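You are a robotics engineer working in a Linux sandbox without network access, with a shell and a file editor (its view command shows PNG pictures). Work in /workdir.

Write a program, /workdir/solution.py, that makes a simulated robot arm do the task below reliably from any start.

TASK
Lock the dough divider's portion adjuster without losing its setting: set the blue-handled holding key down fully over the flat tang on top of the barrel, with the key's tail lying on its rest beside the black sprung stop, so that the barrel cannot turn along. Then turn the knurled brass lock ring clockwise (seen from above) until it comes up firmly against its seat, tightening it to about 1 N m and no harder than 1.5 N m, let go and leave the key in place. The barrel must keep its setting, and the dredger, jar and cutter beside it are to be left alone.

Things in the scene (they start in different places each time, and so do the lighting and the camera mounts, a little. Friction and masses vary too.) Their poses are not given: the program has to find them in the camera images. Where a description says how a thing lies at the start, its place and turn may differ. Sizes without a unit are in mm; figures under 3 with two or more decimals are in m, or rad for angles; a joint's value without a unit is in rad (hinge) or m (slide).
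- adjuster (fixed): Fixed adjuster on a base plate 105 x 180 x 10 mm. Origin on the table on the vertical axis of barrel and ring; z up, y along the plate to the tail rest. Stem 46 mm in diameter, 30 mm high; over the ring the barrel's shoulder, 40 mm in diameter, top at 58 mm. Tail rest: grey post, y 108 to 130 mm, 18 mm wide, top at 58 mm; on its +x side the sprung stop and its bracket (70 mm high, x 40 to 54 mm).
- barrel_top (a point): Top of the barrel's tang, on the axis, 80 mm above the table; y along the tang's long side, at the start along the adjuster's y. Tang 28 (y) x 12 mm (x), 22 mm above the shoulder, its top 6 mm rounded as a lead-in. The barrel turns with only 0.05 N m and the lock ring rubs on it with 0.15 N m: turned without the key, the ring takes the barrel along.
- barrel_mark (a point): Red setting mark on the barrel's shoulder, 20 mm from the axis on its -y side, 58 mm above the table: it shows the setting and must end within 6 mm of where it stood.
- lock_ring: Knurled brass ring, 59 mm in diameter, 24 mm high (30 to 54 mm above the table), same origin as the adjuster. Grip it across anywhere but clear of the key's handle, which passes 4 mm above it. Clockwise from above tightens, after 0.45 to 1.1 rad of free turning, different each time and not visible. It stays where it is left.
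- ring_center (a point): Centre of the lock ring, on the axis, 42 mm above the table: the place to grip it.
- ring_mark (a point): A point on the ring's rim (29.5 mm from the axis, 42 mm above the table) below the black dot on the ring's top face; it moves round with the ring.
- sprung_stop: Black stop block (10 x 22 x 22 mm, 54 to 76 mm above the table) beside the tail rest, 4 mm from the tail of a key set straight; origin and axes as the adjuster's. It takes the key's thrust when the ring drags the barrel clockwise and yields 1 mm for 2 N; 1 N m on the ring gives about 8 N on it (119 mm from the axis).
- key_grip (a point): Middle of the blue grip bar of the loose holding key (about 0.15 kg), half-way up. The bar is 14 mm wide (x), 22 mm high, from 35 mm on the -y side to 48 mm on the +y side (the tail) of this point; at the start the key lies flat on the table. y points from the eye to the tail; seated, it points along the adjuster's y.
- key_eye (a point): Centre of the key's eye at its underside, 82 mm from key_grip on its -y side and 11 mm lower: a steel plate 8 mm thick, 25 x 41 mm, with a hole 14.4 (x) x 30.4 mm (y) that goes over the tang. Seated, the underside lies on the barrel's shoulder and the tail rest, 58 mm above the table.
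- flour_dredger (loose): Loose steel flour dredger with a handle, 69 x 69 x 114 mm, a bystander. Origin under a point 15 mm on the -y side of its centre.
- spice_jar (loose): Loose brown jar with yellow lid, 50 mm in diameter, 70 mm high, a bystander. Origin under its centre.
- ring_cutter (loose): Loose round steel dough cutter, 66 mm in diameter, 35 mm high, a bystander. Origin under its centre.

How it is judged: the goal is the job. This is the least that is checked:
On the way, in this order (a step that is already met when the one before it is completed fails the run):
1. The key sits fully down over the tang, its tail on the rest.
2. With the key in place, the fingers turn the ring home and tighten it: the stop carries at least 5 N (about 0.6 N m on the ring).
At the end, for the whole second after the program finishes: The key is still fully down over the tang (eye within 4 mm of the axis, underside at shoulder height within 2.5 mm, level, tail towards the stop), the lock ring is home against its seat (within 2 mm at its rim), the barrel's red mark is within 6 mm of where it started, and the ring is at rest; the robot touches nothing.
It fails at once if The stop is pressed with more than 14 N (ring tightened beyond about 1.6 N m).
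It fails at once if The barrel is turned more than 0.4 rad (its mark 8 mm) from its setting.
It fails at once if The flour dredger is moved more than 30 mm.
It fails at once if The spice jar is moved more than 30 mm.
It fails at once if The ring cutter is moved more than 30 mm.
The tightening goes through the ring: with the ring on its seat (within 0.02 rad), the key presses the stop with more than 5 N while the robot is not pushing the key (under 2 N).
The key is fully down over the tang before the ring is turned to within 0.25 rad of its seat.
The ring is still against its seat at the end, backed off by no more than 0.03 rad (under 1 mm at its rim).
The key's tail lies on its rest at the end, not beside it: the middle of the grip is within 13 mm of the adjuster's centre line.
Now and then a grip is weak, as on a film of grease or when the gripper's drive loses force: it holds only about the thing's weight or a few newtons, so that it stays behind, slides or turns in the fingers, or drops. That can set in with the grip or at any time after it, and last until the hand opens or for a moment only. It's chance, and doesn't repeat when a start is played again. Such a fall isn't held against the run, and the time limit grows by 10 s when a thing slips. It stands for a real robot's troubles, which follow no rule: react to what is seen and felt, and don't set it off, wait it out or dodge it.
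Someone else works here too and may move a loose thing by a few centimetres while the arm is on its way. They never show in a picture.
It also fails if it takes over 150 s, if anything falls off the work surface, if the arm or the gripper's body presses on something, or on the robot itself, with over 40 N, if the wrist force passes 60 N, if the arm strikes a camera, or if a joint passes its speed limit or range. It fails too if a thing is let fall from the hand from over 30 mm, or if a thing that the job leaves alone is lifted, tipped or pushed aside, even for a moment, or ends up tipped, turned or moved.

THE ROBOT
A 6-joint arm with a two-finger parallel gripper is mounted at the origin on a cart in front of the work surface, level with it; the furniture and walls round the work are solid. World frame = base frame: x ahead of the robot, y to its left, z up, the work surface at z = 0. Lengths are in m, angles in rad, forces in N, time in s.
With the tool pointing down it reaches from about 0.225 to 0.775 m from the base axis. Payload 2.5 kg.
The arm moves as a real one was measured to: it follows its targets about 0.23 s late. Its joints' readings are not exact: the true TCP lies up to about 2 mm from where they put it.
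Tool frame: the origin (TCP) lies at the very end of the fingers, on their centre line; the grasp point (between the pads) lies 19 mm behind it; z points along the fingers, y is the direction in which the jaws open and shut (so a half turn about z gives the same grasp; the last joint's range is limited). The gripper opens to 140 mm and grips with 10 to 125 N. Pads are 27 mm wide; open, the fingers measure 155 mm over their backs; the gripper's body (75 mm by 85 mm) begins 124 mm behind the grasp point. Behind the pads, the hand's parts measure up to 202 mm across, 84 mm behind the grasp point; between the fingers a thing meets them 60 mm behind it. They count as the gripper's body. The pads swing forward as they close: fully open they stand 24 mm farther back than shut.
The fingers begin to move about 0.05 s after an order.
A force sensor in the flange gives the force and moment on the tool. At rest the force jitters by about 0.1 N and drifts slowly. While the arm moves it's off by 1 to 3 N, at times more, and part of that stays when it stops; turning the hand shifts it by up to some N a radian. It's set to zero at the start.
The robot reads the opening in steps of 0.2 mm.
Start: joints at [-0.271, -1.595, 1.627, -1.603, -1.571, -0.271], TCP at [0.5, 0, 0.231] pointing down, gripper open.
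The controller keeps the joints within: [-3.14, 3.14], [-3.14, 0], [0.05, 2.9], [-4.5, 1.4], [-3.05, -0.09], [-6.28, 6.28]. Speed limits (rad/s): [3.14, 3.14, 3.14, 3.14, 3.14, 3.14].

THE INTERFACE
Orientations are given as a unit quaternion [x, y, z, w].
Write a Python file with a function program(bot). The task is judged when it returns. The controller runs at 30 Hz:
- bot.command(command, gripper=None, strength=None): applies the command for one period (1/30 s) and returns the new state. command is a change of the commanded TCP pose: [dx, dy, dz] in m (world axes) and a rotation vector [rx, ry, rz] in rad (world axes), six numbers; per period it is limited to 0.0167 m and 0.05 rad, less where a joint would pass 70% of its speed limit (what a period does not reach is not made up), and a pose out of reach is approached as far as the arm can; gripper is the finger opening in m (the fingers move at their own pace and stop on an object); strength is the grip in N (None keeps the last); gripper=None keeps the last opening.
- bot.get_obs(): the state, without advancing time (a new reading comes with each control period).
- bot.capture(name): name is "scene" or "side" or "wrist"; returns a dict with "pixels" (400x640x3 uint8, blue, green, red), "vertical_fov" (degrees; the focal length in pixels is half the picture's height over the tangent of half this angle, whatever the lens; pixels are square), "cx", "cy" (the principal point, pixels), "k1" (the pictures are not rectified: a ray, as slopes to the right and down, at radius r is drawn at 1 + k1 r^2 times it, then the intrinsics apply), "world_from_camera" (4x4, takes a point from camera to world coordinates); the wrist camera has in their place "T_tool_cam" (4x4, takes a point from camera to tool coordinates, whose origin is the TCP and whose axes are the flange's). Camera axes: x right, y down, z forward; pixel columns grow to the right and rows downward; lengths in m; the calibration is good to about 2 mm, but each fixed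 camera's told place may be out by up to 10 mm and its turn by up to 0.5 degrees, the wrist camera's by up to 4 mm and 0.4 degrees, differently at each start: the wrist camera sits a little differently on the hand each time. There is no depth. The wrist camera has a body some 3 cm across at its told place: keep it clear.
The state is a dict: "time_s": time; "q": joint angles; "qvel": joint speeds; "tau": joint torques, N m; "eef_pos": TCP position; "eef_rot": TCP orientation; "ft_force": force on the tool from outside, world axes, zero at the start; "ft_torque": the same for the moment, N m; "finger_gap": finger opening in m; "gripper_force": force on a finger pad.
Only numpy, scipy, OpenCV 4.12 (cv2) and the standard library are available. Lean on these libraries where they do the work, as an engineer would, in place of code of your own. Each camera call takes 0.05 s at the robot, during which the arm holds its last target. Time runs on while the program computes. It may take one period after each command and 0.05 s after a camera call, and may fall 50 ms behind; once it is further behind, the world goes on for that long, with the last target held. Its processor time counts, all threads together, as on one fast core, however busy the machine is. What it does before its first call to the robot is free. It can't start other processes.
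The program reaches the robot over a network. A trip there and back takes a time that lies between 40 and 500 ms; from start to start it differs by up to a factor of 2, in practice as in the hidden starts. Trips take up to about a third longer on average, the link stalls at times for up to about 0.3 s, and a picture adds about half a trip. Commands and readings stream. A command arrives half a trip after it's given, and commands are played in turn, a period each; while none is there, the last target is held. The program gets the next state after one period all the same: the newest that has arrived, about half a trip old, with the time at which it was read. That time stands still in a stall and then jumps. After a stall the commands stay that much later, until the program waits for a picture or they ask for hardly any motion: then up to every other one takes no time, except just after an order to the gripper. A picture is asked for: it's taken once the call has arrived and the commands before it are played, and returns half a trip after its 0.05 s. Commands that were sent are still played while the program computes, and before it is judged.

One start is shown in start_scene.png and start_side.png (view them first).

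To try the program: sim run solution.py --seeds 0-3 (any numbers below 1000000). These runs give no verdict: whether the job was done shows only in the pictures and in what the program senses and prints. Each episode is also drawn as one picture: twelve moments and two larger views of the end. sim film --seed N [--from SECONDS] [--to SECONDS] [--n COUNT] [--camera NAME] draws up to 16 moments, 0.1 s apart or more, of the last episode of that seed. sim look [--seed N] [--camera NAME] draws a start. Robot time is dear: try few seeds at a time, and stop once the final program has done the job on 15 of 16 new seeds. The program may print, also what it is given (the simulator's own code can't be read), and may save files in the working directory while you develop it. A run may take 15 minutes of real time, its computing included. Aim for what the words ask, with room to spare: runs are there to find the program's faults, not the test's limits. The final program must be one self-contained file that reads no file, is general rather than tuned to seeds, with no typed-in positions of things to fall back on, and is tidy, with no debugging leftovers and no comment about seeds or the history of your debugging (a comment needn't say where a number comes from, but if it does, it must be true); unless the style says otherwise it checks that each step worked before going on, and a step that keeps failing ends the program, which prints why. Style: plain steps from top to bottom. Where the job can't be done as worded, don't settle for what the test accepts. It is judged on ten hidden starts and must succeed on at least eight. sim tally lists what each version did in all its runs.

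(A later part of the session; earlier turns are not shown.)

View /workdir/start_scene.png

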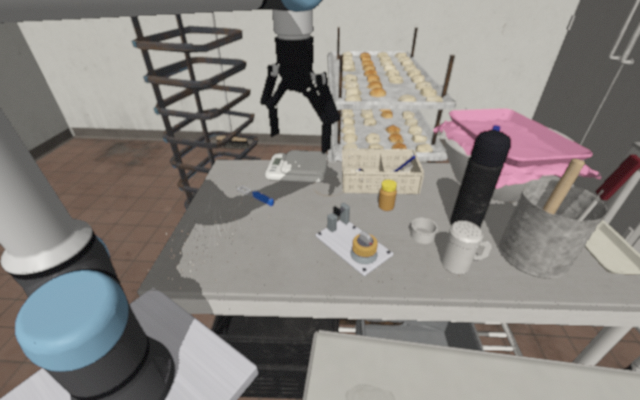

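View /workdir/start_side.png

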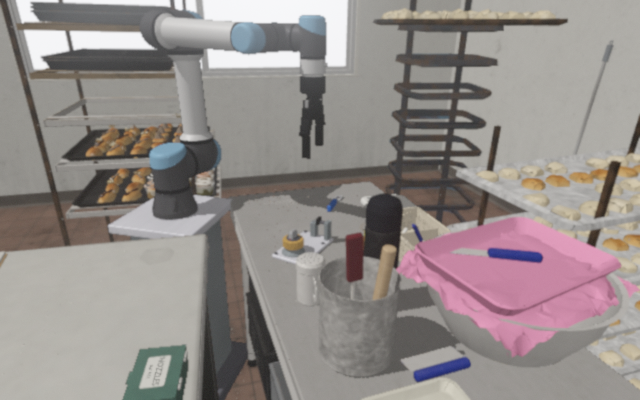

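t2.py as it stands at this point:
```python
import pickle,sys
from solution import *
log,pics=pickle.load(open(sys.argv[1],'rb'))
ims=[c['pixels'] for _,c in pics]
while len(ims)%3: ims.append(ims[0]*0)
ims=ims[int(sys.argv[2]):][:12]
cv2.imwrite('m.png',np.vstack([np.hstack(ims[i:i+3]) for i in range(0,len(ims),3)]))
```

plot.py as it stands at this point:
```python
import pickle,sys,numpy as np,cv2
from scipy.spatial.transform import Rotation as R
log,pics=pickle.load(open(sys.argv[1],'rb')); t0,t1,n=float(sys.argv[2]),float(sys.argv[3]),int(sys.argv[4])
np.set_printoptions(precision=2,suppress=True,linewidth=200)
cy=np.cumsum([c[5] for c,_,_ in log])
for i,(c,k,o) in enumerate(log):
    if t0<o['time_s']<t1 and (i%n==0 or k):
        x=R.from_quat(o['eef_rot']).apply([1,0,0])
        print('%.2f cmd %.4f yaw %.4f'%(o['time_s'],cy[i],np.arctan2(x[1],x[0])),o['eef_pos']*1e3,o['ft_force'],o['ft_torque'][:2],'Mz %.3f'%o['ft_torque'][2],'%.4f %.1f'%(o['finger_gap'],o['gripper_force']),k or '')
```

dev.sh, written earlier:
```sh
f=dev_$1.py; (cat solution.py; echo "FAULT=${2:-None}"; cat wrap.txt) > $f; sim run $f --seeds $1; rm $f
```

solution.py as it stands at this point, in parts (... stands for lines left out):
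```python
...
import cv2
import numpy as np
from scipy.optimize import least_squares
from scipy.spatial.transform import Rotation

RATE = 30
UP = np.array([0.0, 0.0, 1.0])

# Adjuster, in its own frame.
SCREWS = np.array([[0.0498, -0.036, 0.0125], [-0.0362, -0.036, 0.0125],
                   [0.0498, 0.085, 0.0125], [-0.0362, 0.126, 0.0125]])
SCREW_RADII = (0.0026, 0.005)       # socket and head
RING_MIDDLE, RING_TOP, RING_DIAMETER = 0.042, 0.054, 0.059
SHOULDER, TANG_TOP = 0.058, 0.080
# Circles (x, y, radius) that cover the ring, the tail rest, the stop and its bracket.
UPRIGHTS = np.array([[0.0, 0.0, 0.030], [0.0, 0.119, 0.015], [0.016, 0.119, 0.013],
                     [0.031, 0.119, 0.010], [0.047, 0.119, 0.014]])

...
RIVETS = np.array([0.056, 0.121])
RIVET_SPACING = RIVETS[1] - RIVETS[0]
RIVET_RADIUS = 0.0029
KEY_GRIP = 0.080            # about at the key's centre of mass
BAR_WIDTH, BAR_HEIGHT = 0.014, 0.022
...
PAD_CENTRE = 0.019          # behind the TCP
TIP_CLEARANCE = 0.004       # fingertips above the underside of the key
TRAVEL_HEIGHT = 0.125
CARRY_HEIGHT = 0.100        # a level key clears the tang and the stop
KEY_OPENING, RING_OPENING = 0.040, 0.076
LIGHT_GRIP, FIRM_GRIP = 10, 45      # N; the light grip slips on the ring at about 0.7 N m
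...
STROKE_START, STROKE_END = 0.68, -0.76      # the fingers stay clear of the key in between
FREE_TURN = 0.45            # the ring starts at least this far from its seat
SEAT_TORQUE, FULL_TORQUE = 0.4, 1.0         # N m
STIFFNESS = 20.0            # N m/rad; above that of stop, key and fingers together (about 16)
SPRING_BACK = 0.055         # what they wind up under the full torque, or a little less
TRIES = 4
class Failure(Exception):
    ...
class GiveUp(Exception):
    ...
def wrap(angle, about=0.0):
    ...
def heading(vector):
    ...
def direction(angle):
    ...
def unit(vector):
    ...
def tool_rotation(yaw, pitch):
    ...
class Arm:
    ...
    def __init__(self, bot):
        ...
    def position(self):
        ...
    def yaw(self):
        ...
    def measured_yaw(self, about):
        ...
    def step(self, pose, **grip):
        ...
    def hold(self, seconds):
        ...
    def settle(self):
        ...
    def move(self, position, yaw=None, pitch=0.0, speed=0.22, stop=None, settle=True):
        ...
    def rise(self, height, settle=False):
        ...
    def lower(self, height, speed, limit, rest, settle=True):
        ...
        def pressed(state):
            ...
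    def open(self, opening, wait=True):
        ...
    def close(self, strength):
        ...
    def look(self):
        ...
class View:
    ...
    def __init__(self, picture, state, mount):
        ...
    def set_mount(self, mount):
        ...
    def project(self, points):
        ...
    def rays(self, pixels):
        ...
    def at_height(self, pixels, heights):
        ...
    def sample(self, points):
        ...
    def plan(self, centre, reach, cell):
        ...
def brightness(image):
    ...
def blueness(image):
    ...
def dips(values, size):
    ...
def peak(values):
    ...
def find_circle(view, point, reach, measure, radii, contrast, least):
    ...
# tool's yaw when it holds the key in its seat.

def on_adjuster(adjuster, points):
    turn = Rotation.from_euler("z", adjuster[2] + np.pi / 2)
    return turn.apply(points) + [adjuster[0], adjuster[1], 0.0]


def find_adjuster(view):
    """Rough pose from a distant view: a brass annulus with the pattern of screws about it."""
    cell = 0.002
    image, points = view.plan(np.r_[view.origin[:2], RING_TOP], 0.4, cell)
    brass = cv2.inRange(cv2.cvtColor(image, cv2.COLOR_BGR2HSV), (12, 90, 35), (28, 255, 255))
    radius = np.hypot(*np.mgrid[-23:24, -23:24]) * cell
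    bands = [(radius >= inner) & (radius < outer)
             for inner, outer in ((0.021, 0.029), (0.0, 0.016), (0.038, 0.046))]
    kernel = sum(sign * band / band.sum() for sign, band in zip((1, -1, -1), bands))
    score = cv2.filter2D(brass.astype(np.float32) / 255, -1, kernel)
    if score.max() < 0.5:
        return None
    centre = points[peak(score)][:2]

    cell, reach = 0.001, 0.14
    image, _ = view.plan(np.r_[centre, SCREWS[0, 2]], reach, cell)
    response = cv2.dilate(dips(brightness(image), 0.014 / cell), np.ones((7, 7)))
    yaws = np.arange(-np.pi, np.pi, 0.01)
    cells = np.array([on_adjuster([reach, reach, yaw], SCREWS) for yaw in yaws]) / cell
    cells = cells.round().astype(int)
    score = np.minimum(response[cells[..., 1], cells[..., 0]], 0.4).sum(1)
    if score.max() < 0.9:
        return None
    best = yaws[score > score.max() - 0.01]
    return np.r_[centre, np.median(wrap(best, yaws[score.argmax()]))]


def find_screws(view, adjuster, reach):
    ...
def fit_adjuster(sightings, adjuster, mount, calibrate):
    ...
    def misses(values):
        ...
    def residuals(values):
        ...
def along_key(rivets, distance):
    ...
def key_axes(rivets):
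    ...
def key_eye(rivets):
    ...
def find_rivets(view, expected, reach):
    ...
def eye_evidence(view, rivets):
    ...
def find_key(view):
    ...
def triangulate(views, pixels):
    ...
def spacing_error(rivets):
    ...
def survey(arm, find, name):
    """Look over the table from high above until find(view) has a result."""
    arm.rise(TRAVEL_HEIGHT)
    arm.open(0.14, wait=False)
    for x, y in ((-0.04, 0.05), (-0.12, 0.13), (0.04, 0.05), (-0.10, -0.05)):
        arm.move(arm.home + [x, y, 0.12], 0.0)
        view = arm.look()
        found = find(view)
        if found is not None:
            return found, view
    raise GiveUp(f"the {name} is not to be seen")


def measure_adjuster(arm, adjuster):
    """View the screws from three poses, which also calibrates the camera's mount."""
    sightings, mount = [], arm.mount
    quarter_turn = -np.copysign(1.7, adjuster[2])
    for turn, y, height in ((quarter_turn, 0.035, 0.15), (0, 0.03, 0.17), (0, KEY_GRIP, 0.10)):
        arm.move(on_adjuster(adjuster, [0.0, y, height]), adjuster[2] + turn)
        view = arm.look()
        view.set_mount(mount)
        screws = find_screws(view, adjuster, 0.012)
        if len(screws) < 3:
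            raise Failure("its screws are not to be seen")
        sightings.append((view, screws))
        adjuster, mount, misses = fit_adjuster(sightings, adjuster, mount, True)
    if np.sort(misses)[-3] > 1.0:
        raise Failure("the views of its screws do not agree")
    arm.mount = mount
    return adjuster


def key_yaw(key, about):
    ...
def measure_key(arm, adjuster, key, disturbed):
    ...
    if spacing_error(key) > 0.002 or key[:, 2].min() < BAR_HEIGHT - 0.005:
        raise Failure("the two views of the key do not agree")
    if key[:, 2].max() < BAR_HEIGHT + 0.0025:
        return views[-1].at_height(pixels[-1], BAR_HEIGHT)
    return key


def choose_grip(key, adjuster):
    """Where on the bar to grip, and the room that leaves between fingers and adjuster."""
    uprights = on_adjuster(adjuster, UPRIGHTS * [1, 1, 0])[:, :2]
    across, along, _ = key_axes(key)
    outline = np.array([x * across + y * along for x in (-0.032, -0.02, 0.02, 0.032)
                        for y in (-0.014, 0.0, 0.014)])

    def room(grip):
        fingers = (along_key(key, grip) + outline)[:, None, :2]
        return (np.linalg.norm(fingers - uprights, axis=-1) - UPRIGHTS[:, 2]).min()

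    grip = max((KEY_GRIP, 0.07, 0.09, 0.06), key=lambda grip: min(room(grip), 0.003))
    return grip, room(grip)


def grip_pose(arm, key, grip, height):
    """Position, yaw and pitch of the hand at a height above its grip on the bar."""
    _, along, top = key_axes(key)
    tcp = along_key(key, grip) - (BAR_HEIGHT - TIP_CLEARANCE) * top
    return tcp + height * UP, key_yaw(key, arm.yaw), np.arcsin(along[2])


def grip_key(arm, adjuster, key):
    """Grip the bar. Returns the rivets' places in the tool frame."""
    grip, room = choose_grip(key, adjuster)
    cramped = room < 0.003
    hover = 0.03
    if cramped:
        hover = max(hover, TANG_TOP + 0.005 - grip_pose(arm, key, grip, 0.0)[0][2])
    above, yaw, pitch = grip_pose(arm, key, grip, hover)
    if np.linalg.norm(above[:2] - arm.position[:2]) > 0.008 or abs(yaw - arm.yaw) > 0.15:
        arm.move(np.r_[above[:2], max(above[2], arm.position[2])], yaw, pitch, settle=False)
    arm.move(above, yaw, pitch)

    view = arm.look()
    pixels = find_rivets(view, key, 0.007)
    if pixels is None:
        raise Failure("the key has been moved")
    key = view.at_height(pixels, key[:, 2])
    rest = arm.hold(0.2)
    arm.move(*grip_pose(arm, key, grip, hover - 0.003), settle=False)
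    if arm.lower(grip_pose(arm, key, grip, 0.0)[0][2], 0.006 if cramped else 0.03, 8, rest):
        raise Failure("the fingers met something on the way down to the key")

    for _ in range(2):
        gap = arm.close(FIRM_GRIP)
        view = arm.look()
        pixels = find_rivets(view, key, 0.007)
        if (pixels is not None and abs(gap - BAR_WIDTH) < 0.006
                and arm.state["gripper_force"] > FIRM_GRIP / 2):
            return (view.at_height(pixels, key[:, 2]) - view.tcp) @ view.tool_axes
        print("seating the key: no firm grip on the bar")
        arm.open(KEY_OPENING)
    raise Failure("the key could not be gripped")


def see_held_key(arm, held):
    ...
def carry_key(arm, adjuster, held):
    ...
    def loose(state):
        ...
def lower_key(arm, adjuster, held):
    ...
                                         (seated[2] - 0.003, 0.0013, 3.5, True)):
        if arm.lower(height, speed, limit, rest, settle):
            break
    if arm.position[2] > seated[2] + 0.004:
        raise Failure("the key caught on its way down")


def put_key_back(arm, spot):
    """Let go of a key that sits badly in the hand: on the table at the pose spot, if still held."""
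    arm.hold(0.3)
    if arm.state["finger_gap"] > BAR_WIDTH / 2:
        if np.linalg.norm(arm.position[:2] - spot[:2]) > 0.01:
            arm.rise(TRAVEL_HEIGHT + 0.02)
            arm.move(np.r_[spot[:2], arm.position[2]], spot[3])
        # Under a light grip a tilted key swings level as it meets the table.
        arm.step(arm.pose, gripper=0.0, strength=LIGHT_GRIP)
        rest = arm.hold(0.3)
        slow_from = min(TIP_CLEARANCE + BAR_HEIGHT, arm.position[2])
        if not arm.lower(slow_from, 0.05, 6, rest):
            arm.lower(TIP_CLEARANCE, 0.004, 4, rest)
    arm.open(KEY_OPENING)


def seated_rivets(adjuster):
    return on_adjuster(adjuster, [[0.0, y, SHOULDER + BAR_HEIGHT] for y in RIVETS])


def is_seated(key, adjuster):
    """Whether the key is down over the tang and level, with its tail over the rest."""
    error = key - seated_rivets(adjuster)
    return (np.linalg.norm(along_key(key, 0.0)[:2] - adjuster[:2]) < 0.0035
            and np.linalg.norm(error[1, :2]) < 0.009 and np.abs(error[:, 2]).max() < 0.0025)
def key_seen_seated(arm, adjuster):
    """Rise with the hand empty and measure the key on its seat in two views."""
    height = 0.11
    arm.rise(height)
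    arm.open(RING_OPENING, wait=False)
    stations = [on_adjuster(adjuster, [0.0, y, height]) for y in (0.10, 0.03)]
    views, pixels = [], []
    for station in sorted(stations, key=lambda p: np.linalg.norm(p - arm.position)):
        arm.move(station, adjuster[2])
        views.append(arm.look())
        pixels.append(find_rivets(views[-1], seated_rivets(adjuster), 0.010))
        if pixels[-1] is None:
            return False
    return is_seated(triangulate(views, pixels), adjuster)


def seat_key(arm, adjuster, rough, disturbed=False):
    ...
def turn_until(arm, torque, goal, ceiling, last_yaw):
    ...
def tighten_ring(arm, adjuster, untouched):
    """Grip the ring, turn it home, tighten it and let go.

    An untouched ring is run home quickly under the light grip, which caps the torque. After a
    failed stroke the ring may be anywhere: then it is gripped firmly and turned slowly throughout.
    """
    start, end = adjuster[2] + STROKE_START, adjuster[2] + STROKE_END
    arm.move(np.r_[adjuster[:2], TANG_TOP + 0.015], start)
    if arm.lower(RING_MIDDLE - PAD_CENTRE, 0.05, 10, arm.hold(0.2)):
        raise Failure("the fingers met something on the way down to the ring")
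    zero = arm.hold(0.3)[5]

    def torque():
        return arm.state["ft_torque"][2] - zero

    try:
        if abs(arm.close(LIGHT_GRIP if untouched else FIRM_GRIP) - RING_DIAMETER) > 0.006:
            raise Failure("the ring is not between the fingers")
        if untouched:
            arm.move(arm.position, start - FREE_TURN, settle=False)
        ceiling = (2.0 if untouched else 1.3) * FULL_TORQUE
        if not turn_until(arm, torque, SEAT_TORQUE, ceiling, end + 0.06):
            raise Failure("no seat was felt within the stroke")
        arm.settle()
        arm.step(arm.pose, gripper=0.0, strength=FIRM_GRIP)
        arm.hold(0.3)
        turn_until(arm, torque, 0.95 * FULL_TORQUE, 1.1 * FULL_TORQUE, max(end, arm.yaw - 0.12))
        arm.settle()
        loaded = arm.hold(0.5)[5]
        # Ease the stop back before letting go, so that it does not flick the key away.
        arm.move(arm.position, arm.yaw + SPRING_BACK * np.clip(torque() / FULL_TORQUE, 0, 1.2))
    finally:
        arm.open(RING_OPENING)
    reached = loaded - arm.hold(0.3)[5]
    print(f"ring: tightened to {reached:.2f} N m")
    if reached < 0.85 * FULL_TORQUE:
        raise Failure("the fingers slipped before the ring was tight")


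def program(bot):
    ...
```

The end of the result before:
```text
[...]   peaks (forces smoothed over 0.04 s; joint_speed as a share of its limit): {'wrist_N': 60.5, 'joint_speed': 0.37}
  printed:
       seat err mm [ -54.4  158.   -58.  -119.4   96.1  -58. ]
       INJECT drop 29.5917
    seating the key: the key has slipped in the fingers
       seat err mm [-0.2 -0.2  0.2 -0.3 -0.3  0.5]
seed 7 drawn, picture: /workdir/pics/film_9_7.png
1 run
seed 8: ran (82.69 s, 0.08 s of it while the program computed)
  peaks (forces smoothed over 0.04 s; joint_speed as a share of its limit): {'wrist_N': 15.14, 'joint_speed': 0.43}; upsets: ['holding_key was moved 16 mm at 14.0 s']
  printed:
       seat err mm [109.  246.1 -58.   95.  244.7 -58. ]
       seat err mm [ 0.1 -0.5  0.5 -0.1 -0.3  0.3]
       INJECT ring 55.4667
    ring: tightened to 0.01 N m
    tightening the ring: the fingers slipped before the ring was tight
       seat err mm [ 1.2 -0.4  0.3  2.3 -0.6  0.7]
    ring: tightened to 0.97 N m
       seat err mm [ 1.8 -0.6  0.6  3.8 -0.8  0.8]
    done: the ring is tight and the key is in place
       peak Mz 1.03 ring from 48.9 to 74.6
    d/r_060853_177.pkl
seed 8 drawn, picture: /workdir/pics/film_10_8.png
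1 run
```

```bash
cd /workdir; python3 t2.py d/r_060629_504.pkl 5; python3 plot.py d/r_060629_504.pkl 25 45 15;python3 plot.py d/r_060853_177.pkl 48 76 12
```

View /workdir/m.png

```text
25.23 cmd 0.7163 yaw 0.7164 [526.68  96.01  19.05] [-1.7  -0.03 -1.75] [0.   0.07] Mz -0.071 0.0113 47.4 
25.73 cmd 0.4967 yaw 0.7164 [527.21  95.97  67.32] [-2.55  0.2  -2.34] [0.01 0.07] Mz -0.077 0.0113 47.4 
26.22 cmd -0.1023 yaw 0.6311 [523.97  89.1   99.04] [-1.03  1.18 -0.74] [0.06 0.04] Mz -0.053 0.0113 47.4 
26.72 cmd -0.6613 yaw 0.1457 [507.59  49.2   99.98] [-0.05  1.19  0.34] [0.02 0.  ] Mz -0.014 0.0212 0.0 
27.23 cmd -0.6613 yaw -0.4586 [487.12  -0.25 100.04] [ 0.28 -1.4  -0.42] [-0.01 -0.01] Mz 0.006 0.0000 0.0 
27.69 cmd -0.5787 yaw -0.6564 [480.14 -16.27 101.8 ] [ 0.99 -0.93 -1.19] [-0.02 -0.03] Mz 0.031 0.0000 0.0 
28.23 cmd -0.0119 yaw -0.6491 [480.68 -15.76 141.87] [ 1.37 -1.13 -0.11] [-0.06 -0.02] Mz 0.036 0.0000 0.0 
28.73 cmd 0.5746 yaw -0.2468 [494.28  17.08 144.99] [ 0.02  0.69 -1.17] [-0.03 -0.02] Mz 0.037 0.0000 0.0 
29.20 cmd 0.7163 yaw 0.3099 [513.21  62.59 145.05] [-1.22  0.97 -1.03] [-0.01  0.05] Mz -0.047 0.0000 0.0 
29.67 cmd 0.7163 yaw 0.6875 [525.91  93.67 144.98] [-2.15  0.97 -0.63] [0.02 0.06] Mz -0.093 0.0000 0.0 
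30.05 cmd 0.7163 yaw 0.7152 [526.82  95.9  144.99] [-2.37  0.36  0.38] [-0.01  0.07] Mz -0.088 0.0000 0.0 {'gripper': 0.0, 'strength': 10}
30.22 cmd 0.7163 yaw 0.7161 [526.83  95.96 144.98] [-2.68  0.14  0.65] [-0.01  0.08] Mz -0.095 0.0000 0.0 
30.70 cmd 0.7163 yaw 0.7164 [526.85  95.99 144.99] [-2.6   0.13  0.59] [-0.02  0.08] Mz -0.093 0.0000 0.0 
31.22 cmd 0.7163 yaw 0.7164 [526.88  95.99 141.92] [-2.39  0.25  0.31] [-0.02  0.08] Mz -0.091 0.0000 0.0 
31.71 cmd 0.7163 yaw 0.7164 [526.9   95.99 122.29] [-2.48  0.08  0.18] [-0.01  0.07] Mz -0.089 0.0000 0.0 
32.23 cmd 0.7163 yaw 0.7163 [526.91  95.98  96.77] [-2.16  0.03  0.82] [-0.01  0.06] Mz -0.075 0.0000 0.0 
32.69 cmd 0.7163 yaw 0.7164 [526.89  95.97  73.6 ] [-2.01  0.24 -0.28] [-0.01  0.06] Mz -0.072 0.0000 0.0 
33.22 cmd 0.7163 yaw 0.7164 [526.89  95.98  47.59] [-2.76 -0.01  0.92] [-0.02  0.07] Mz -0.074 0.0000 0.0 
33.71 cmd 0.7163 yaw 0.7163 [526.82  95.98  27.97] [-2.53  0.5   0.5 ] [-0.02  0.07] Mz -0.087 0.0000 0.0 
34.21 cmd 0.7163 yaw 0.7163 [526.85  95.98  26.02] [-2.01  0.24  0.83] [-0.03  0.05] Mz -0.073 0.0000 0.0 
34.72 cmd 0.7163 yaw 0.7163 [526.87  95.98  25.73] [-2.    0.45  1.02] [-0.03  0.06] Mz -0.071 0.0000 0.0 
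35.17 cmd 0.7163 yaw 0.7163 [526.85  95.97  24.31] [-2.11  0.43  0.61] [-0.01  0.07] Mz -0.087 0.0000 0.0 
35.73 cmd 0.7163 yaw 0.7164 [526.86  95.99  22.14] [-2.1   0.16  0.44] [-0.01  0.07] Mz -0.074 0.0000 0.0 
36.23 cmd 0.7163 yaw 0.7163 [526.85  95.99  20.13] [-2.35  0.74  0.39] [-0.    0.07] Mz -0.082 0.0000 0.0 
36.73 cmd 0.7163 yaw 0.7163 [526.84  95.97  18.13] [-1.91  0.07  0.14] [0.   0.05] Mz -0.069 0.0000 0.0 
37.22 cmd 0.7163 yaw 0.7163 [526.87  95.98  16.19] [-2.24  0.04  0.  ] [-0.    0.06] Mz -0.079 0.0000 0.0 
37.73 cmd 0.7163 yaw 0.7163 [526.85  95.97  14.14] [-2.45 -0.06 -0.  ] [-0.01  0.07] Mz -0.083 0.0000 0.0 
38.23 cmd 0.7163 yaw 0.7164 [526.85  95.98  12.15] [-2.01 -0.06 -0.24] [-0.    0.06] Mz -0.079 0.0000 0.0 
38.72 cmd 0.7163 yaw 0.7163 [526.85  95.98  10.18] [-1.84  0.03  0.86] [-0.02  0.06] Mz -0.066 0.0000 0.0 
39.17 cmd 0.7163 yaw 0.7163 [526.85  95.97   8.36] [-2.95  0.48  0.63] [-0.01  0.08] Mz -0.089 0.0000 0.0 
39.67 cmd 0.7163 yaw 0.7164 [526.85  95.98   6.34] [-2.92 -0.22  0.22] [-0.02  0.08] Mz -0.105 0.0000 0.0 
40.23 cmd 0.7163 yaw 0.7163 [526.85  95.98   4.29] [-2.53  0.12  0.43] [-0.01  0.08] Mz -0.086 0.0000 0.0 
40.26 cmd 0.7163 yaw 0.7163 [526.85  95.98   4.23] [-2.27  0.19  0.72] [-0.01  0.07] Mz -0.086 0.0000 0.0 {'gripper': 0.04}
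40.72 cmd 0.7163 yaw 0.7164 [526.84  95.99   4.  ] [-2.55  0.41  0.42] [-0.01  0.08] Mz -0.091 0.0078 0.0 
41.15 cmd 0.7163 yaw 0.7164 [526.86  95.98   4.  ] [-2.48  0.3   0.29] [-0.01  0.08] Mz -0.091 0.0400 0.0 
41.69 cmd 0.7163 yaw 0.7163 [526.8   95.97  22.03] [-1.7   0.37 -0.4 ] [0.04 0.06] Mz -0.072 0.0400 0.0 
41.73 cmd 0.7163 yaw 0.7163 [526.91  95.97  28.1 ] [-1.61  0.7  -0.01] [0.02 0.06] Mz -0.076 0.0400 0.0 {'gripper': 0.04}
42.19 cmd 0.7159 yaw 0.7164 [527.59  95.93 108.84] [-1.91 -0.09 -0.42] [0.02 0.06] Mz -0.067 0.0400 0.0 
43.42 cmd 0.7159 yaw 0.7159 [526.77  96.34 124.99] [-1.84  0.03 -0.48] [0.01 0.04] Mz -0.052 0.0400 0.0 
43.42 cmd 0.7159 yaw 0.7159 [526.79  96.35 124.99] [-1.55  0.16 -0.42] [0.01 0.05] Mz -0.055 0.0400 0.0 {'gripper': 0.14}
43.92 cmd 0.5098 yaw 0.7159 [526.79  96.34 124.99] [-1.28  0.24 -0.27] [0.01 0.05] Mz -0.053 0.0400 0.0 
44.38 cmd 0.1844 yaw 0.6726 [522.71  93.54 138.31] [-2.79  0.84 -1.37] [0.06 0.05] Mz -0.067 0.1269 0.0 
44.88 cmd 0.0000 yaw 0.3809 [496.44  74.46 230.96] [-1.39 -0.17  0.18] [0.02 0.03] Mz -0.043 0.1401 0.0 
48.26 cmd -0.7168 yaw -0.7168 [ 420.84 -132.05   23.01] [-1.22  2.48  0.36] [ 0. -0.] Mz 0.013 0.0761 0.0 
48.28 cmd -0.7168 yaw -0.7168 [ 420.82 -132.05   23.  ] [-1.41  2.49  0.33] [0.01 0.  ] Mz 0.016 0.0761 0.0 {'gripper': 0.0, 'strength': 10}
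48.70 cmd -0.7168 yaw -0.7168 [ 420.84 -132.06   23.  ] [-1.06  2.51  0.31] [ 0.01 -0.  ] Mz 0.014 0.0761 0.0 
49.10 cmd -0.7168 yaw -0.7169 [ 420.73 -132.21   23.09] [-3.85  2.31  3.82] [-0.09  0.83] Mz 0.013 0.0584 12.6 
49.51 cmd -0.8518 yaw -0.7169 [ 420.75 -132.2    23.09] [-3.7   2.25  4.06] [-0.09  0.83] Mz 0.012 0.0584 12.6 
49.90 cmd -1.1631 yaw -0.7230 [ 420.74 -132.21   23.09] [-3.54  2.2   3.92] [-0.1   0.84] Mz 0.073 0.0584 12.6 
50.28 cmd -1.1668 yaw -0.9072 [ 420.7  -132.24   23.09] [-3.66  3.73  4.35] [-0.17  0.97] Mz 0.185 0.0584 12.6 
50.68 cmd -1.2251 yaw -1.1451 [ 420.67 -132.26   23.1 ] [-4.15  3.57  4.18] [-0.21  1.15] Mz 0.178 0.0584 12.6 
51.05 cmd -1.2572 yaw -1.1664 [ 420.66 -132.25   23.08] [-4.26  3.2   4.39] [-0.22  1.17] Mz 0.190 0.0584 12.6 
51.49 cmd -1.3240 yaw -1.2362 [ 420.65 -132.28   23.1 ] [-4.33  3.56  4.83] [-0.21  1.24] Mz 0.198 0.0584 12.6 
51.91 cmd -1.3506 yaw -1.2730 [ 420.65 -132.28   23.1 ] [-3.72  3.86  5.22] [-0.2   1.26] Mz 0.190 0.0584 12.6 
52.27 cmd -1.4157 yaw -1.3281 [ 420.62 -132.28   23.08] [-4.36  3.69  4.76] [-0.2   1.31] Mz 0.193 0.0584 12.6 
52.70 cmd -1.4583 yaw -1.3728 [ 420.6  -132.28   23.09] [-4.21  3.99  5.32] [-0.19  1.36] Mz 0.199 0.0584 12.6 
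53.04 cmd -1.4851 yaw -1.4181 [ 420.61 -132.29   23.09] [-4.33  3.82  5.41] [-0.24  1.43] Mz 0.550 0.0584 12.7 
53.50 cmd -1.4851 yaw -1.4709 [ 420.67 -132.54   23.13] [-3.35  1.2   2.28] [-1.27  1.03] Mz 0.743 0.0584 12.5 
53.87 cmd -1.4851 yaw -1.4841 [ 420.65 -132.61   23.11] [-3.99  0.82  2.12] [-1.28  0.96] Mz 0.746 0.0584 12.4 
54.31 cmd -1.4851 yaw -1.4848 [ 420.64 -132.6    23.11] [-3.99  1.14  2.45] [-1.27  0.96] Mz 0.789 0.0584 12.4 
54.53 cmd -1.4851 yaw -1.4848 [ 420.65 -132.6    23.11] [-3.83  0.85  2.03] [-1.28  0.96] Mz 0.786 0.0584 12.4 {'gripper': 0.0, 'strength': 45}
54.70 cmd -1.4851 yaw -1.4847 [ 420.64 -132.59   23.1 ] [-3.82  0.8   2.04] [-1.28  0.96] Mz 0.783 0.0584 12.4 
55.07 cmd -1.5019 yaw -1.4847 [ 420.68 -132.63   23.34] [-6.31  2.45  9.51] [-0.73  1.92] Mz 0.774 0.0569 47.8 
55.50 cmd -1.5019 yaw -1.4917 [ 420.68 -132.64   23.33] [-6.45  2.94  9.52] [-0.75  1.94] Mz 0.921 0.0569 47.8 
55.86 cmd -1.5020 yaw -1.5006 [ 420.69 -132.62   23.35] [-6.53  2.71  9.15] [-0.77  1.97] Mz 1.016 0.0569 47.8 
56.22 cmd -1.5020 yaw -1.5020 [ 420.82 -132.05   22.98] [-0.54  4.49 -0.02] [-0.  0.] Mz 0.053 0.0604 0.0 
56.69 cmd -1.5017 yaw -1.5020 [ 420.83 -132.05   22.98] [-0.49  4.78  0.27] [0. 0.] Mz 0.056 0.0604 0.0 
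57.10 cmd -1.4994 yaw -1.5020 [ 420.82 -132.04   22.98] [-0.81  4.94  0.27] [ 0.01 -0.  ] Mz 0.064 0.0604 0.0 
57.42 cmd -1.4994 yaw -1.5009 [ 420.83 -132.06   22.99] [-0.57  4.58 -0.25] [0.   0.01] Mz 0.051 0.0604 0.0 {'gripper': 0.076}
57.51 cmd -1.4994 yaw -1.5003 [ 420.83 -132.04   22.98] [-0.64  4.42 -0.39] [0.01 0.  ] Mz 0.055 0.0604 0.0 
57.88 cmd -1.4994 yaw -1.4995 [ 420.82 -132.05   22.98] [-0.88  4.71 -0.13] [0.01 0.  ] Mz 0.049 0.0604 0.0 
58.26 cmd -1.4994 yaw -1.4994 [ 420.85 -132.05   23.  ] [-0.61  4.5  -0.08] [0.01 0.  ] Mz 0.053 0.0761 0.0 
58.64 cmd -1.4994 yaw -1.4994 [ 420.82 -132.04   22.98] [-0.43  4.7  -0.07] [0. 0.] Mz 0.048 0.0761 0.0 
59.03 cmd -1.4994 yaw -1.4994 [ 420.7  -131.97   25.39] [-0.47  4.91 -1.34] [-0. -0.] Mz 0.049 0.0761 0.0 {'gripper': 0.076}
59.07 cmd -1.4976 yaw -1.4994 [ 420.7  -131.97   27.  ] [-0.71  4.65 -2.15] [-0.  0.] Mz 0.064 0.0761 0.0 
59.50 cmd -1.3987 yaw -1.4994 [ 421.33 -132.4    84.53] [-1.8   4.88  0.46] [0.   0.01] Mz 0.071 0.0761 0.0 
59.87 cmd -1.3968 yaw -1.4801 [ 420.   -126.63  108.32] [-0.72  4.79 -0.03] [-0.07 -0.  ] Mz 0.053 0.0761 0.0 
60.17 cmd -1.3968 yaw -1.4120 [ 416.48 -106.81  109.92] [-0.99  4.46 -0.34] [0.05 0.01] Mz 0.053 0.0761 0.0 
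61.42 cmd -1.3968 yaw -1.3968 [ 415.65 -102.5   110.  ] [-0.61  4.41 -0.15] [-0.01  0.  ] Mz 0.047 0.0761 0.0 
61.87 cmd -1.3968 yaw -1.3969 [ 415.63 -102.47  109.99] [-0.98  3.98 -0.27] [-0.02 -0.  ] Mz 0.045 0.0761 0.0 
62.25 cmd -1.3968 yaw -1.3972 [411.51 -77.57 109.99] [-0.04  5.39  0.  ] [-0.04 -0.  ] Mz 0.040 0.0761 0.0 
62.64 cmd -1.3968 yaw -1.3965 [404.32 -37.25 110.03] [-0.51  5.06 -0.9 ] [0.05 0.02] Mz 0.050 0.0761 0.0 
63.82 cmd -1.3742 yaw -1.3968 [403.53 -33.57 109.99] [-0.79  4.35 -0.07] [-0. -0.] Mz 0.044 0.0761 0.0 
64.21 cmd -1.0002 yaw -1.3968 [403.54 -33.54 109.99] [-0.74  4.21  0.21] [0.   0.01] Mz 0.047 0.0761 0.0 
64.64 cmd -0.7168 yaw -1.2985 [406.17 -47.55 107.92] [-1.45  4.35  0.62] [0.07 0.02] Mz 0.034 0.0761 0.0 
64.98 cmd -0.7168 yaw -0.9650 [414.99 -95.92 100.57] [-0.7   3.44  0.17] [-0.03 -0.  ] Mz 0.023 0.0761 0.0 
65.43 cmd -0.7168 yaw -0.7283 [ 420.59 -130.48   95.22] [-0.79  2.8  -0.34] [-0.03 -0.01] Mz 0.009 0.0761 0.0 
65.80 cmd -0.7168 yaw -0.7173 [ 420.82 -131.98   94.98] [-1.24  2.66 -0.25] [-0. -0.] Mz 0.005 0.0761 0.0 
66.20 cmd -0.7168 yaw -0.7168 [ 420.84 -132.05   94.99] [-1.05  2.73  0.26] [0.01 0.  ] Mz 0.010 0.0761 0.0 
66.64 cmd -0.7168 yaw -0.7168 [ 420.86 -132.07   94.37] [-1.17  2.55  0.48] [-0.01  0.  ] Mz 0.006 0.0761 0.0 
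67.01 cmd -0.7168 yaw -0.7168 [ 420.9  -132.09   83.2 ] [-1.19  2.88 -0.01] [0. 0.] Mz 0.012 0.0761 0.0 
67.44 cmd -0.7168 yaw -0.7168 [ 420.87 -132.09   62.73] [-0.51  2.22  0.  ] [-0.  0.] Mz 0.008 0.0761 0.0 
67.83 cmd -0.7168 yaw -0.7168 [ 420.85 -132.06   44.62] [-1.08  2.13  0.7 ] [0.01 0.  ] Mz 0.004 0.0761 0.0 
68.20 cmd -0.7168 yaw -0.7168 [ 420.89 -132.08   29.  ] [-1.36  2.08 -0.4 ] [-0. -0.] Mz 0.016 0.0761 0.0 
68.62 cmd -0.7168 yaw -0.7168 [ 420.83 -132.03   23.18] [-1.26  1.85 -0.12] [ 0. -0.] Mz 0.024 0.0761 0.0 
68.89 cmd -0.7168 yaw -0.7168 [ 420.83 -132.05   23.01] [-1.66  2.16  0.05] [0.01 0.  ] Mz 0.018 0.0761 0.0 {'gripper': 0.0, 'strength': 45}
69.03 cmd -0.7168 yaw -0.7168 [ 420.83 -132.06   23.  ] [-1.61  2.04  0.35] [-0. -0.] Mz 0.015 0.0761 0.0 
69.42 cmd -0.7168 yaw -0.7169 [ 420.84 -132.06   22.99] [-1.53  2.24  0.05] [ 0.   -0.01] Mz 0.019 0.0737 0.0 
69.83 cmd -0.7368 yaw -0.7168 [ 420.79 -132.24   23.31] [-6.18  3.74  9.84] [0.38 1.65] Mz 0.008 0.0571 43.9 
70.22 cmd -0.7825 yaw -0.7168 [ 420.79 -132.24   23.3 ] [-6.23  3.47  9.9 ] [0.39 1.66] Mz 0.019 0.0571 43.9 
70.56 cmd -0.8025 yaw -0.7465 [ 420.76 -132.23   23.29] [-6.02  3.38  9.24] [0.35 1.68] Mz 0.085 0.0571 43.9 
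71.03 cmd -0.8291 yaw -0.7817 [ 420.76 -132.24   23.29] [-6.17  3.28  9.87] [0.32 1.73] Mz 0.369 0.0571 43.9 
71.41 cmd -0.8302 yaw -0.8135 [ 420.76 -132.25   23.3 ] [-5.92  3.14  9.86] [0.26 1.81] Mz 0.785 0.0571 43.9 
71.80 cmd -0.8302 yaw -0.8281 [ 420.74 -132.25   23.29] [-6.34  3.47 10.26] [0.23 1.83] Mz 0.963 0.0571 43.9 
71.87 cmd -0.8302 yaw -0.8286 [ 420.74 -132.23   23.3 ] [-6.37  3.35 10.28] [0.23 1.83] Mz 0.969 0.0571 43.9 {'gripper': 0.0, 'strength': 45}
72.23 cmd -0.8302 yaw -0.8292 [ 420.75 -132.25   23.3 ] [-6.33  3.68 10.1 ] [0.22 1.83] Mz 0.978 0.0571 43.9 
72.62 cmd -0.8302 yaw -0.8293 [ 420.75 -132.25   23.31] [-6.43  3.75 10.27] [0.22 1.83] Mz 0.982 0.0571 43.9 
73.03 cmd -0.7815 yaw -0.8293 [ 420.74 -132.24   23.3 ] [-6.4   3.65 10.3 ] [0.23 1.84] Mz 0.985 0.0571 43.9 
73.43 cmd -0.7771 yaw -0.8277 [ 420.75 -132.26   23.3 ] [-6.25  3.53 10.03] [0.24 1.82] Mz 0.827 0.0571 43.9 
73.75 cmd -0.7771 yaw -0.7904 [ 420.78 -132.26   23.32] [-5.93  3.43 10.67] [0.32 1.73] Mz 0.291 0.0571 43.9 
74.07 cmd -0.7771 yaw -0.7779 [ 420.77 -132.25   23.31] [-5.58  3.46 10.38] [0.35 1.71] Mz 0.166 0.0571 43.9 {'gripper': 0.076}
74.22 cmd -0.7771 yaw -0.7772 [ 420.78 -132.25   23.31] [-5.95  3.42 10.27] [0.34 1.71] Mz 0.166 0.0571 43.9 
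74.60 cmd -0.7771 yaw -0.7769 [ 420.77 -132.24   23.3 ] [-5.97  3.71 10.23] [0.35 1.72] Mz 0.157 0.0571 43.9 
75.01 cmd -0.7771 yaw -0.7770 [ 420.82 -132.04   22.98] [-1.23  2.43  0.46] [0.01 0.01] Mz 0.007 0.0761 0.0 
75.42 cmd -0.7771 yaw -0.7770 [ 420.84 -132.05   22.99] [-1.02  2.39  0.47] [0.01 0.  ] Mz 0.012 0.0761 0.0 
75.79 cmd -0.7771 yaw -0.7771 [ 420.71 -131.98   26.56] [-1.    2.   -1.63] [-0. -0.] Mz 0.012 0.0761 0.0 {'gripper': 0.076}
75.83 cmd -0.7809 yaw -0.7771 [ 420.69 -131.97   28.54] [-1.31  2.8  -1.11] [0.01 0.01] Mz 0.012 0.0761 0.0
```

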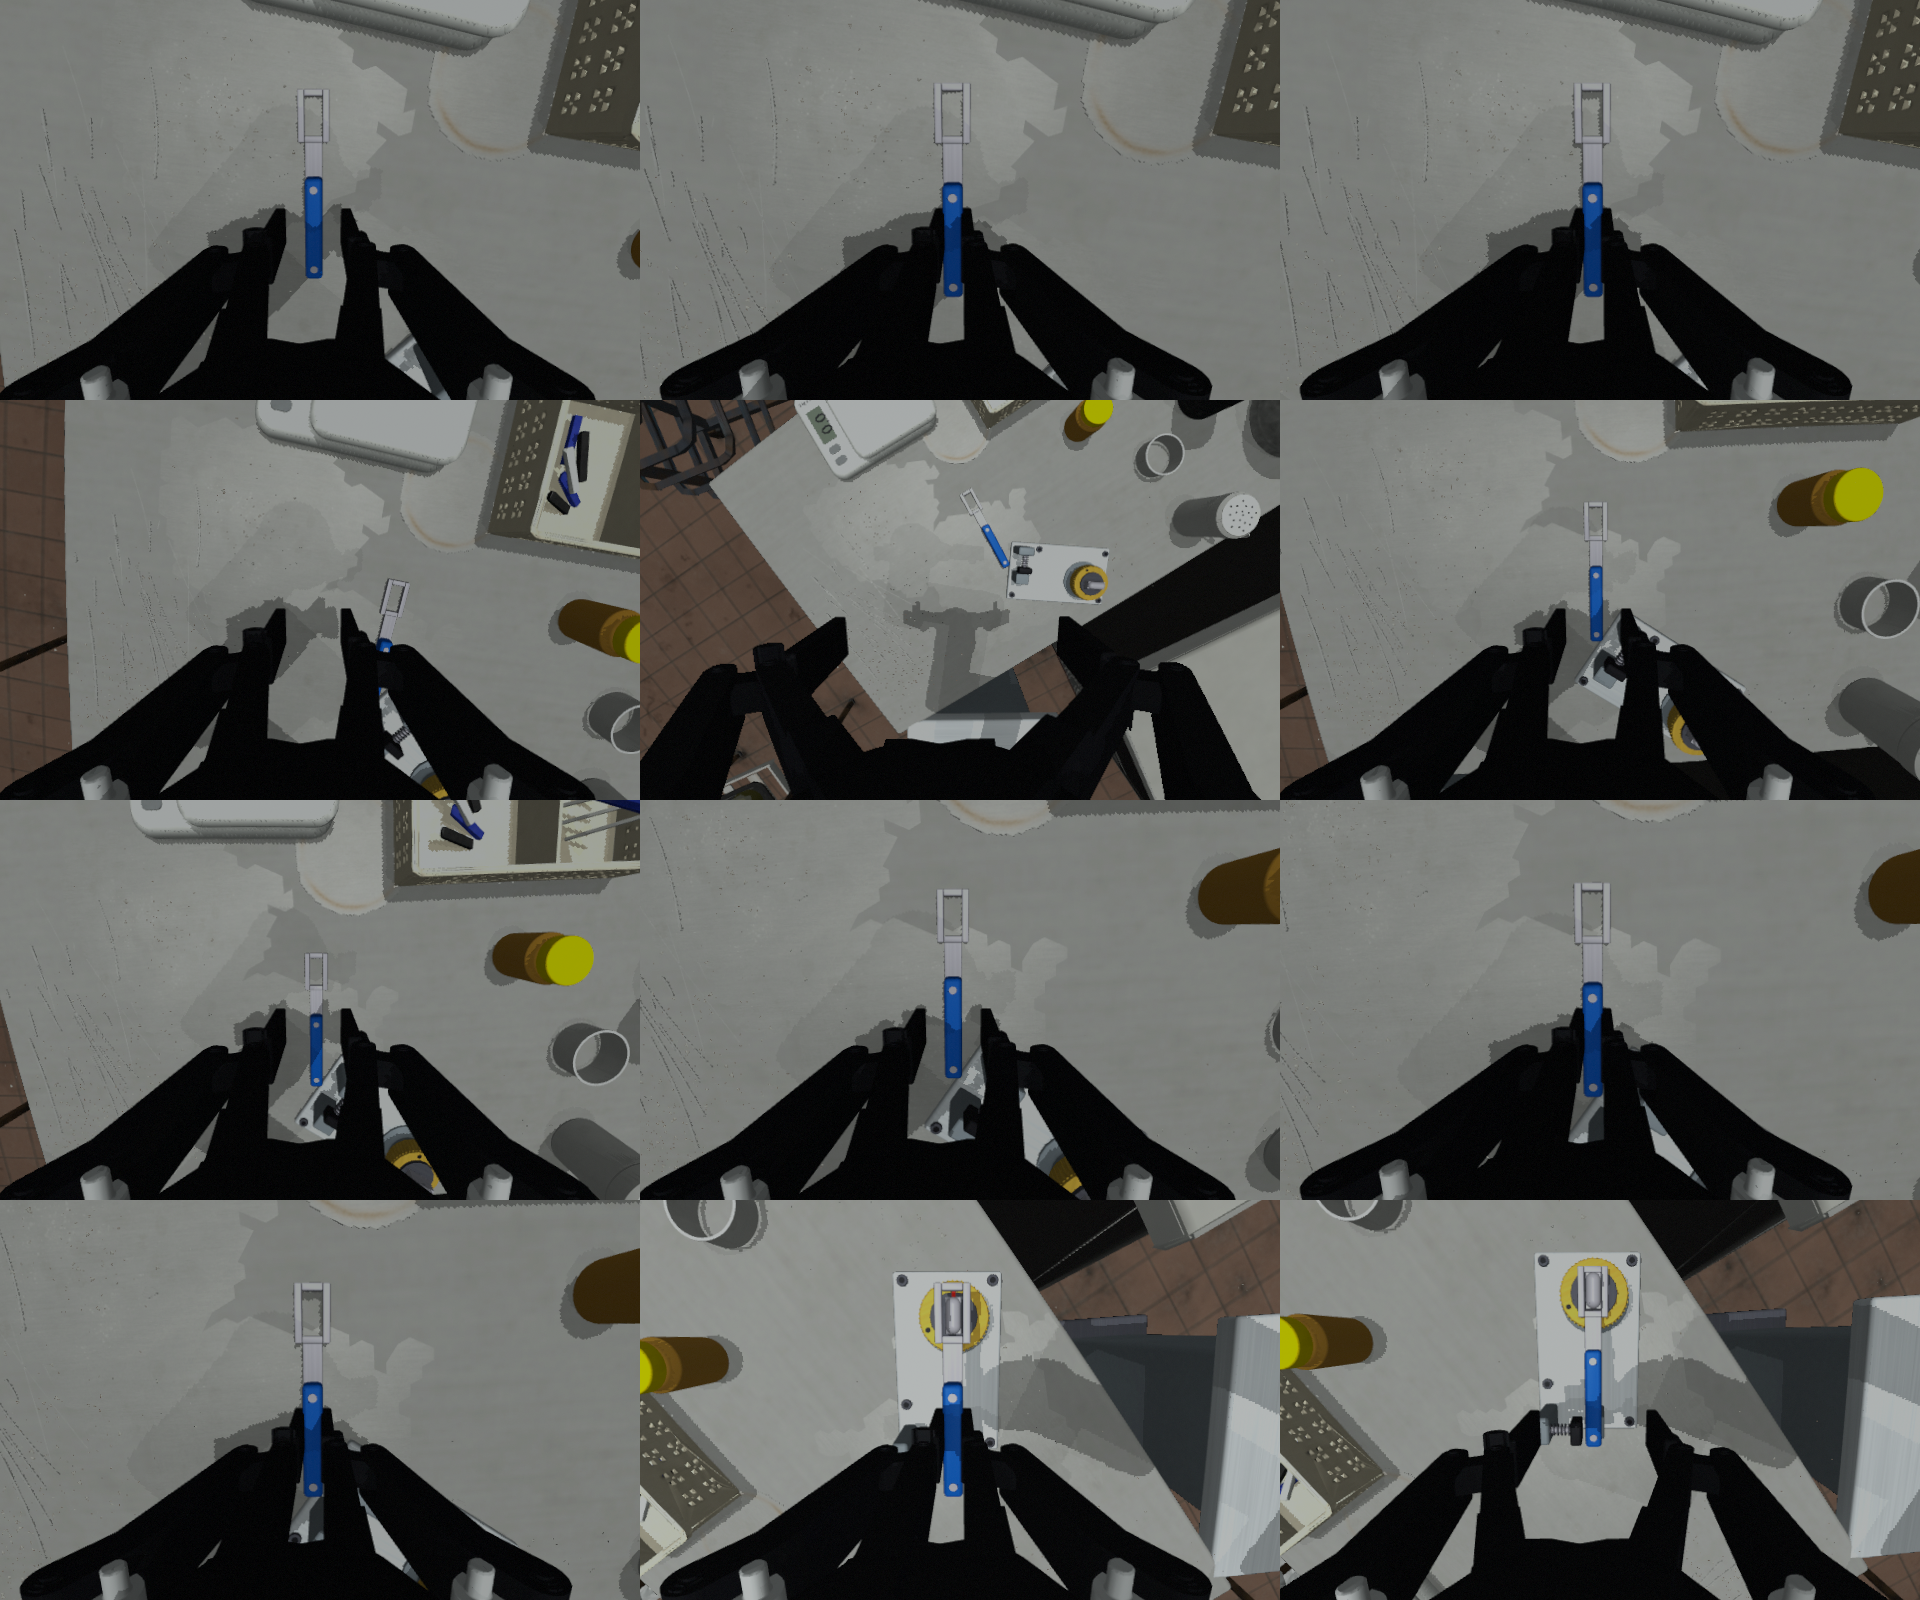

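```bash
cd /workdir; python3 - <<'E'
s=open('solution.py').read()
def rep(a,b):
    global s
    assert s.count(a)==1,a
    s=s.replace(a,b)
def cut(a,b,new):
    global s
    i=s.index(a); j=s.index(b,i); s=s[:i]+new+s[j:]
rep('SCREW_RADII = ','PLATE = np.array([[-0.046, -0.045], [0.060, 0.136]])        # opposite corners\nSCREW_RADII = ')
rep('''def find_adjuster(view):''','''def in_adjuster_frame(adjuster, points):
    turn = Rotation.from_euler("z", adjuster[2] + np.pi / 2)
    return turn.inv().apply(points - [adjuster[0], adjuster[1], 0.0])


def find_adjuster(view):''')
cut('def choose_grip','    view = arm.look()\n    pixels = find_rivets(view, key, 0.007)\n    if pixels is None:','''def choose_grip(key, adjuster):
    """Where on the bar the fingers fit best beside the adjuster.

    Returns the distance from the eye, how far down the bar's sides the fingertips may reach, and
    whether the fingers come close to something that stands on the plate.
    """
    across, along, _ = key_axes(key)
    outline = np.array([x * across + y * along for x in (-0.034, -0.02, 0.02, 0.034)
                        for y in (-0.015, 0.0, 0.015)])
    choices = []
    for grip in (KEY_GRIP, 0.07, 0.09, 0.06):
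        top = along_key(key, grip)
        fingers = in_adjuster_frame(adjuster, top + outline)[:, :2]
        room = (np.linalg.norm(fingers[:, None] - UPRIGHTS[:, :2], axis=-1) - UPRIGHTS[:, 2]).min()
        depth = BAR_HEIGHT - TIP_CLEARANCE
        if ((fingers > PLATE[0] - 0.002) & (fingers < PLATE[1] + 0.002)).all(axis=1).any():
            depth = min(depth, top[2] - SCREWS[0, 2] - 0.001)
        choices.append((min(room, 0.003), depth, grip))
    room, depth, grip = max(choices, key=lambda choice: choice[:2])
    return grip, depth, room < 0.003


def grip_key(arm, adjuster, key):
    """Grip the bar. Returns the rivets' places in the tool frame."""
    grip, depth, cramped = choose_grip(key, adjuster)

    def grip_pose(key, height):
        _, along, top = key_axes(key)
        tcp = along_key(key, grip) - depth * top
        return tcp + height * UP, key_yaw(key, arm.yaw), np.arcsin(along[2])

    hover = depth + 0.012
    if cramped:
        hover = max(hover, TANG_TOP + 0.005 - grip_pose(key, 0.0)[0][2])
    above, yaw, pitch = grip_pose(key, hover)
    if np.linalg.norm(above[:2] - arm.position[:2]) > 0.008 or abs(yaw - arm.yaw) > 0.15:
        arm.move(np.r_[above[:2], max(above[2], arm.position[2])], yaw, pitch, settle=False)
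    arm.move(above, yaw, pitch)

''')
rep('arm.move(*grip_pose(arm, key, grip, hover - 0.003)','arm.move(*grip_pose(key, hover - 0.003)')
rep('grip_pose(arm, key, grip, 0.0)[0][2], 0.006','grip_pose(key, 0.0)[0][2], 0.006')
cut('def put_key_back','def seated_rivets','''def put_key_back(arm, spot):
    """Let go of a key that sits badly in the hand: on the table at the pose spot, if still held."""
    def empty(state):
        return state["finger_gap"] < BAR_WIDTH / 2

    arm.hold(0.3)
    if not empty(arm.state) and np.linalg.norm(arm.position[:2] - spot[:2]) > 0.01:
        arm.rise(TRAVEL_HEIGHT + 0.02)
        arm.move(np.r_[spot[:2], arm.position[2]], spot[3], stop=empty)
    if not empty(arm.state):
        # Under a light grip a tilted key swings level as it meets the table.
        arm.step(arm.pose, gripper=0.0, strength=LIGHT_GRIP)
        rest = arm.hold(0.3)
        slow_from = min(TIP_CLEARANCE + BAR_HEIGHT, arm.position[2])
        if not arm.lower(slow_from, 0.05, 6, rest) and not empty(arm.state):
            arm.lower(TIP_CLEARANCE, 0.004, 4, rest)
    arm.open(KEY_OPENING)


''')
rep('''    arm.move(np.r_[adjuster[:2], TANG_TOP + 0.015], start)
''','''    arm.open(RING_OPENING, wait=False)
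    arm.move(np.r_[adjuster[:2], TANG_TOP + 0.015], start)
    if arm.state["finger_gap"] < RING_OPENING - 0.003:
        raise Failure("the fingers did not open")
''')
open('solution.py','w').write(s)
E
sh dev.sh 7 "('drop',60)" > o1 & sh dev.sh 9 "('drop',18)" >o2 &  sh dev.sh 10 "('drop',28)" >o3 & sh dev.sh 11 "('drop',12)" > o4; wait; cat o1 o2 o3 o4
```

```text
seed 7: ran (71.87 s)
  peaks (forces smoothed over 0.04 s; joint_speed as a share of its limit): {'wrist_N': 13.32, 'joint_speed': 0.37}
  printed:
       seat err mm [ -54.4  158.   -58.  -119.4   96.1  -58. ]
       INJECT drop 29.5917
    seating the key: the key has slipped in the fingers
       seat err mm [-0.7 -0.5  0.8 -0.8 -0.5  0.7]
    ring: tightened to 1.05 N m
       seat err mm [ 1.5 -0.5  0.8  3.5 -0.6  0.8]
    done: the ring is tight and the key is in place
       peak Mz 1.03 ring from 48.7 to 63.8
    d/r_061120_146.pkl
seed 7 drawn, picture: /workdir/pics/film_13_7.png
1 run
seed 9: ran (42.93 s)
  peaks (forces smoothed over 0.04 s; joint_speed as a share of its limit): {'wrist_N': 5.22, 'joint_speed': 0.37}; upsets: ['holding_key was moved 22 mm at 13.6 s']
  printed:
       seat err mm [-71.3 243.6 -58.  -80.3 242.9 -58. ]
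       INJECT drop 26.6583
    seating the key: the grip on the key gave way
    stopped: the key is not to be seen
    d/r_061050_830.pkl
seed 9 drawn, picture: /workdir/pics/film_11_9.png
1 run
seed 10: ran (39.5 s)
  peaks (forces smoothed over 0.04 s; joint_speed as a share of its limit): {'wrist_N': 5.97, 'joint_speed': 0.37}
  printed:
       seat err mm [-154.5  213.7  -58.  -198.8  196.1  -58. ]
       INJECT drop 24.4417
    seating the key: the grip on the key gave way
    stopped: the key is not to be seen
    d/r_061043_800.pkl
seed 10 drawn, picture: /workdir/pics/film_14_10.png
1 run
seed 11: ran (106.9 s, 0.07 s of it while the program computed)
  peaks (forces smoothed over 0.04 s; joint_speed as a share of its limit): {'wrist_N': 24.96, 'joint_speed': 0.37}
  printed:
       seat err mm [-198.1  355.4  -58.  -200.5  225.5  -58. ]
       INJECT drop 26.8583
    seating the key: the grip on the key gave way
       seat err mm [-110.4  229.8  -58.  -159.8  122.3  -58. ]
    seating the key: the key has slipped in the fingers
       seat err mm [-110.4  229.6  -58.  -159.9  122.5  -58. ]
    seating the key: no firm grip on the bar
       seat err mm [ 0.1 -0.2  0.3  0.1 -0.2  0.2]
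    ring: tightened to 1.04 N m
       seat err mm [ 1.7 -0.3  0.5  3.8 -0.4  0.4]
    done: the ring is tight and the key is in place
       peak Mz 1.03 ring from 88.0 to 99.4
    d/r_061211_228.pkl
seed 11 drawn, picture: /workdir/pics/film_12_11.png
1 run
```

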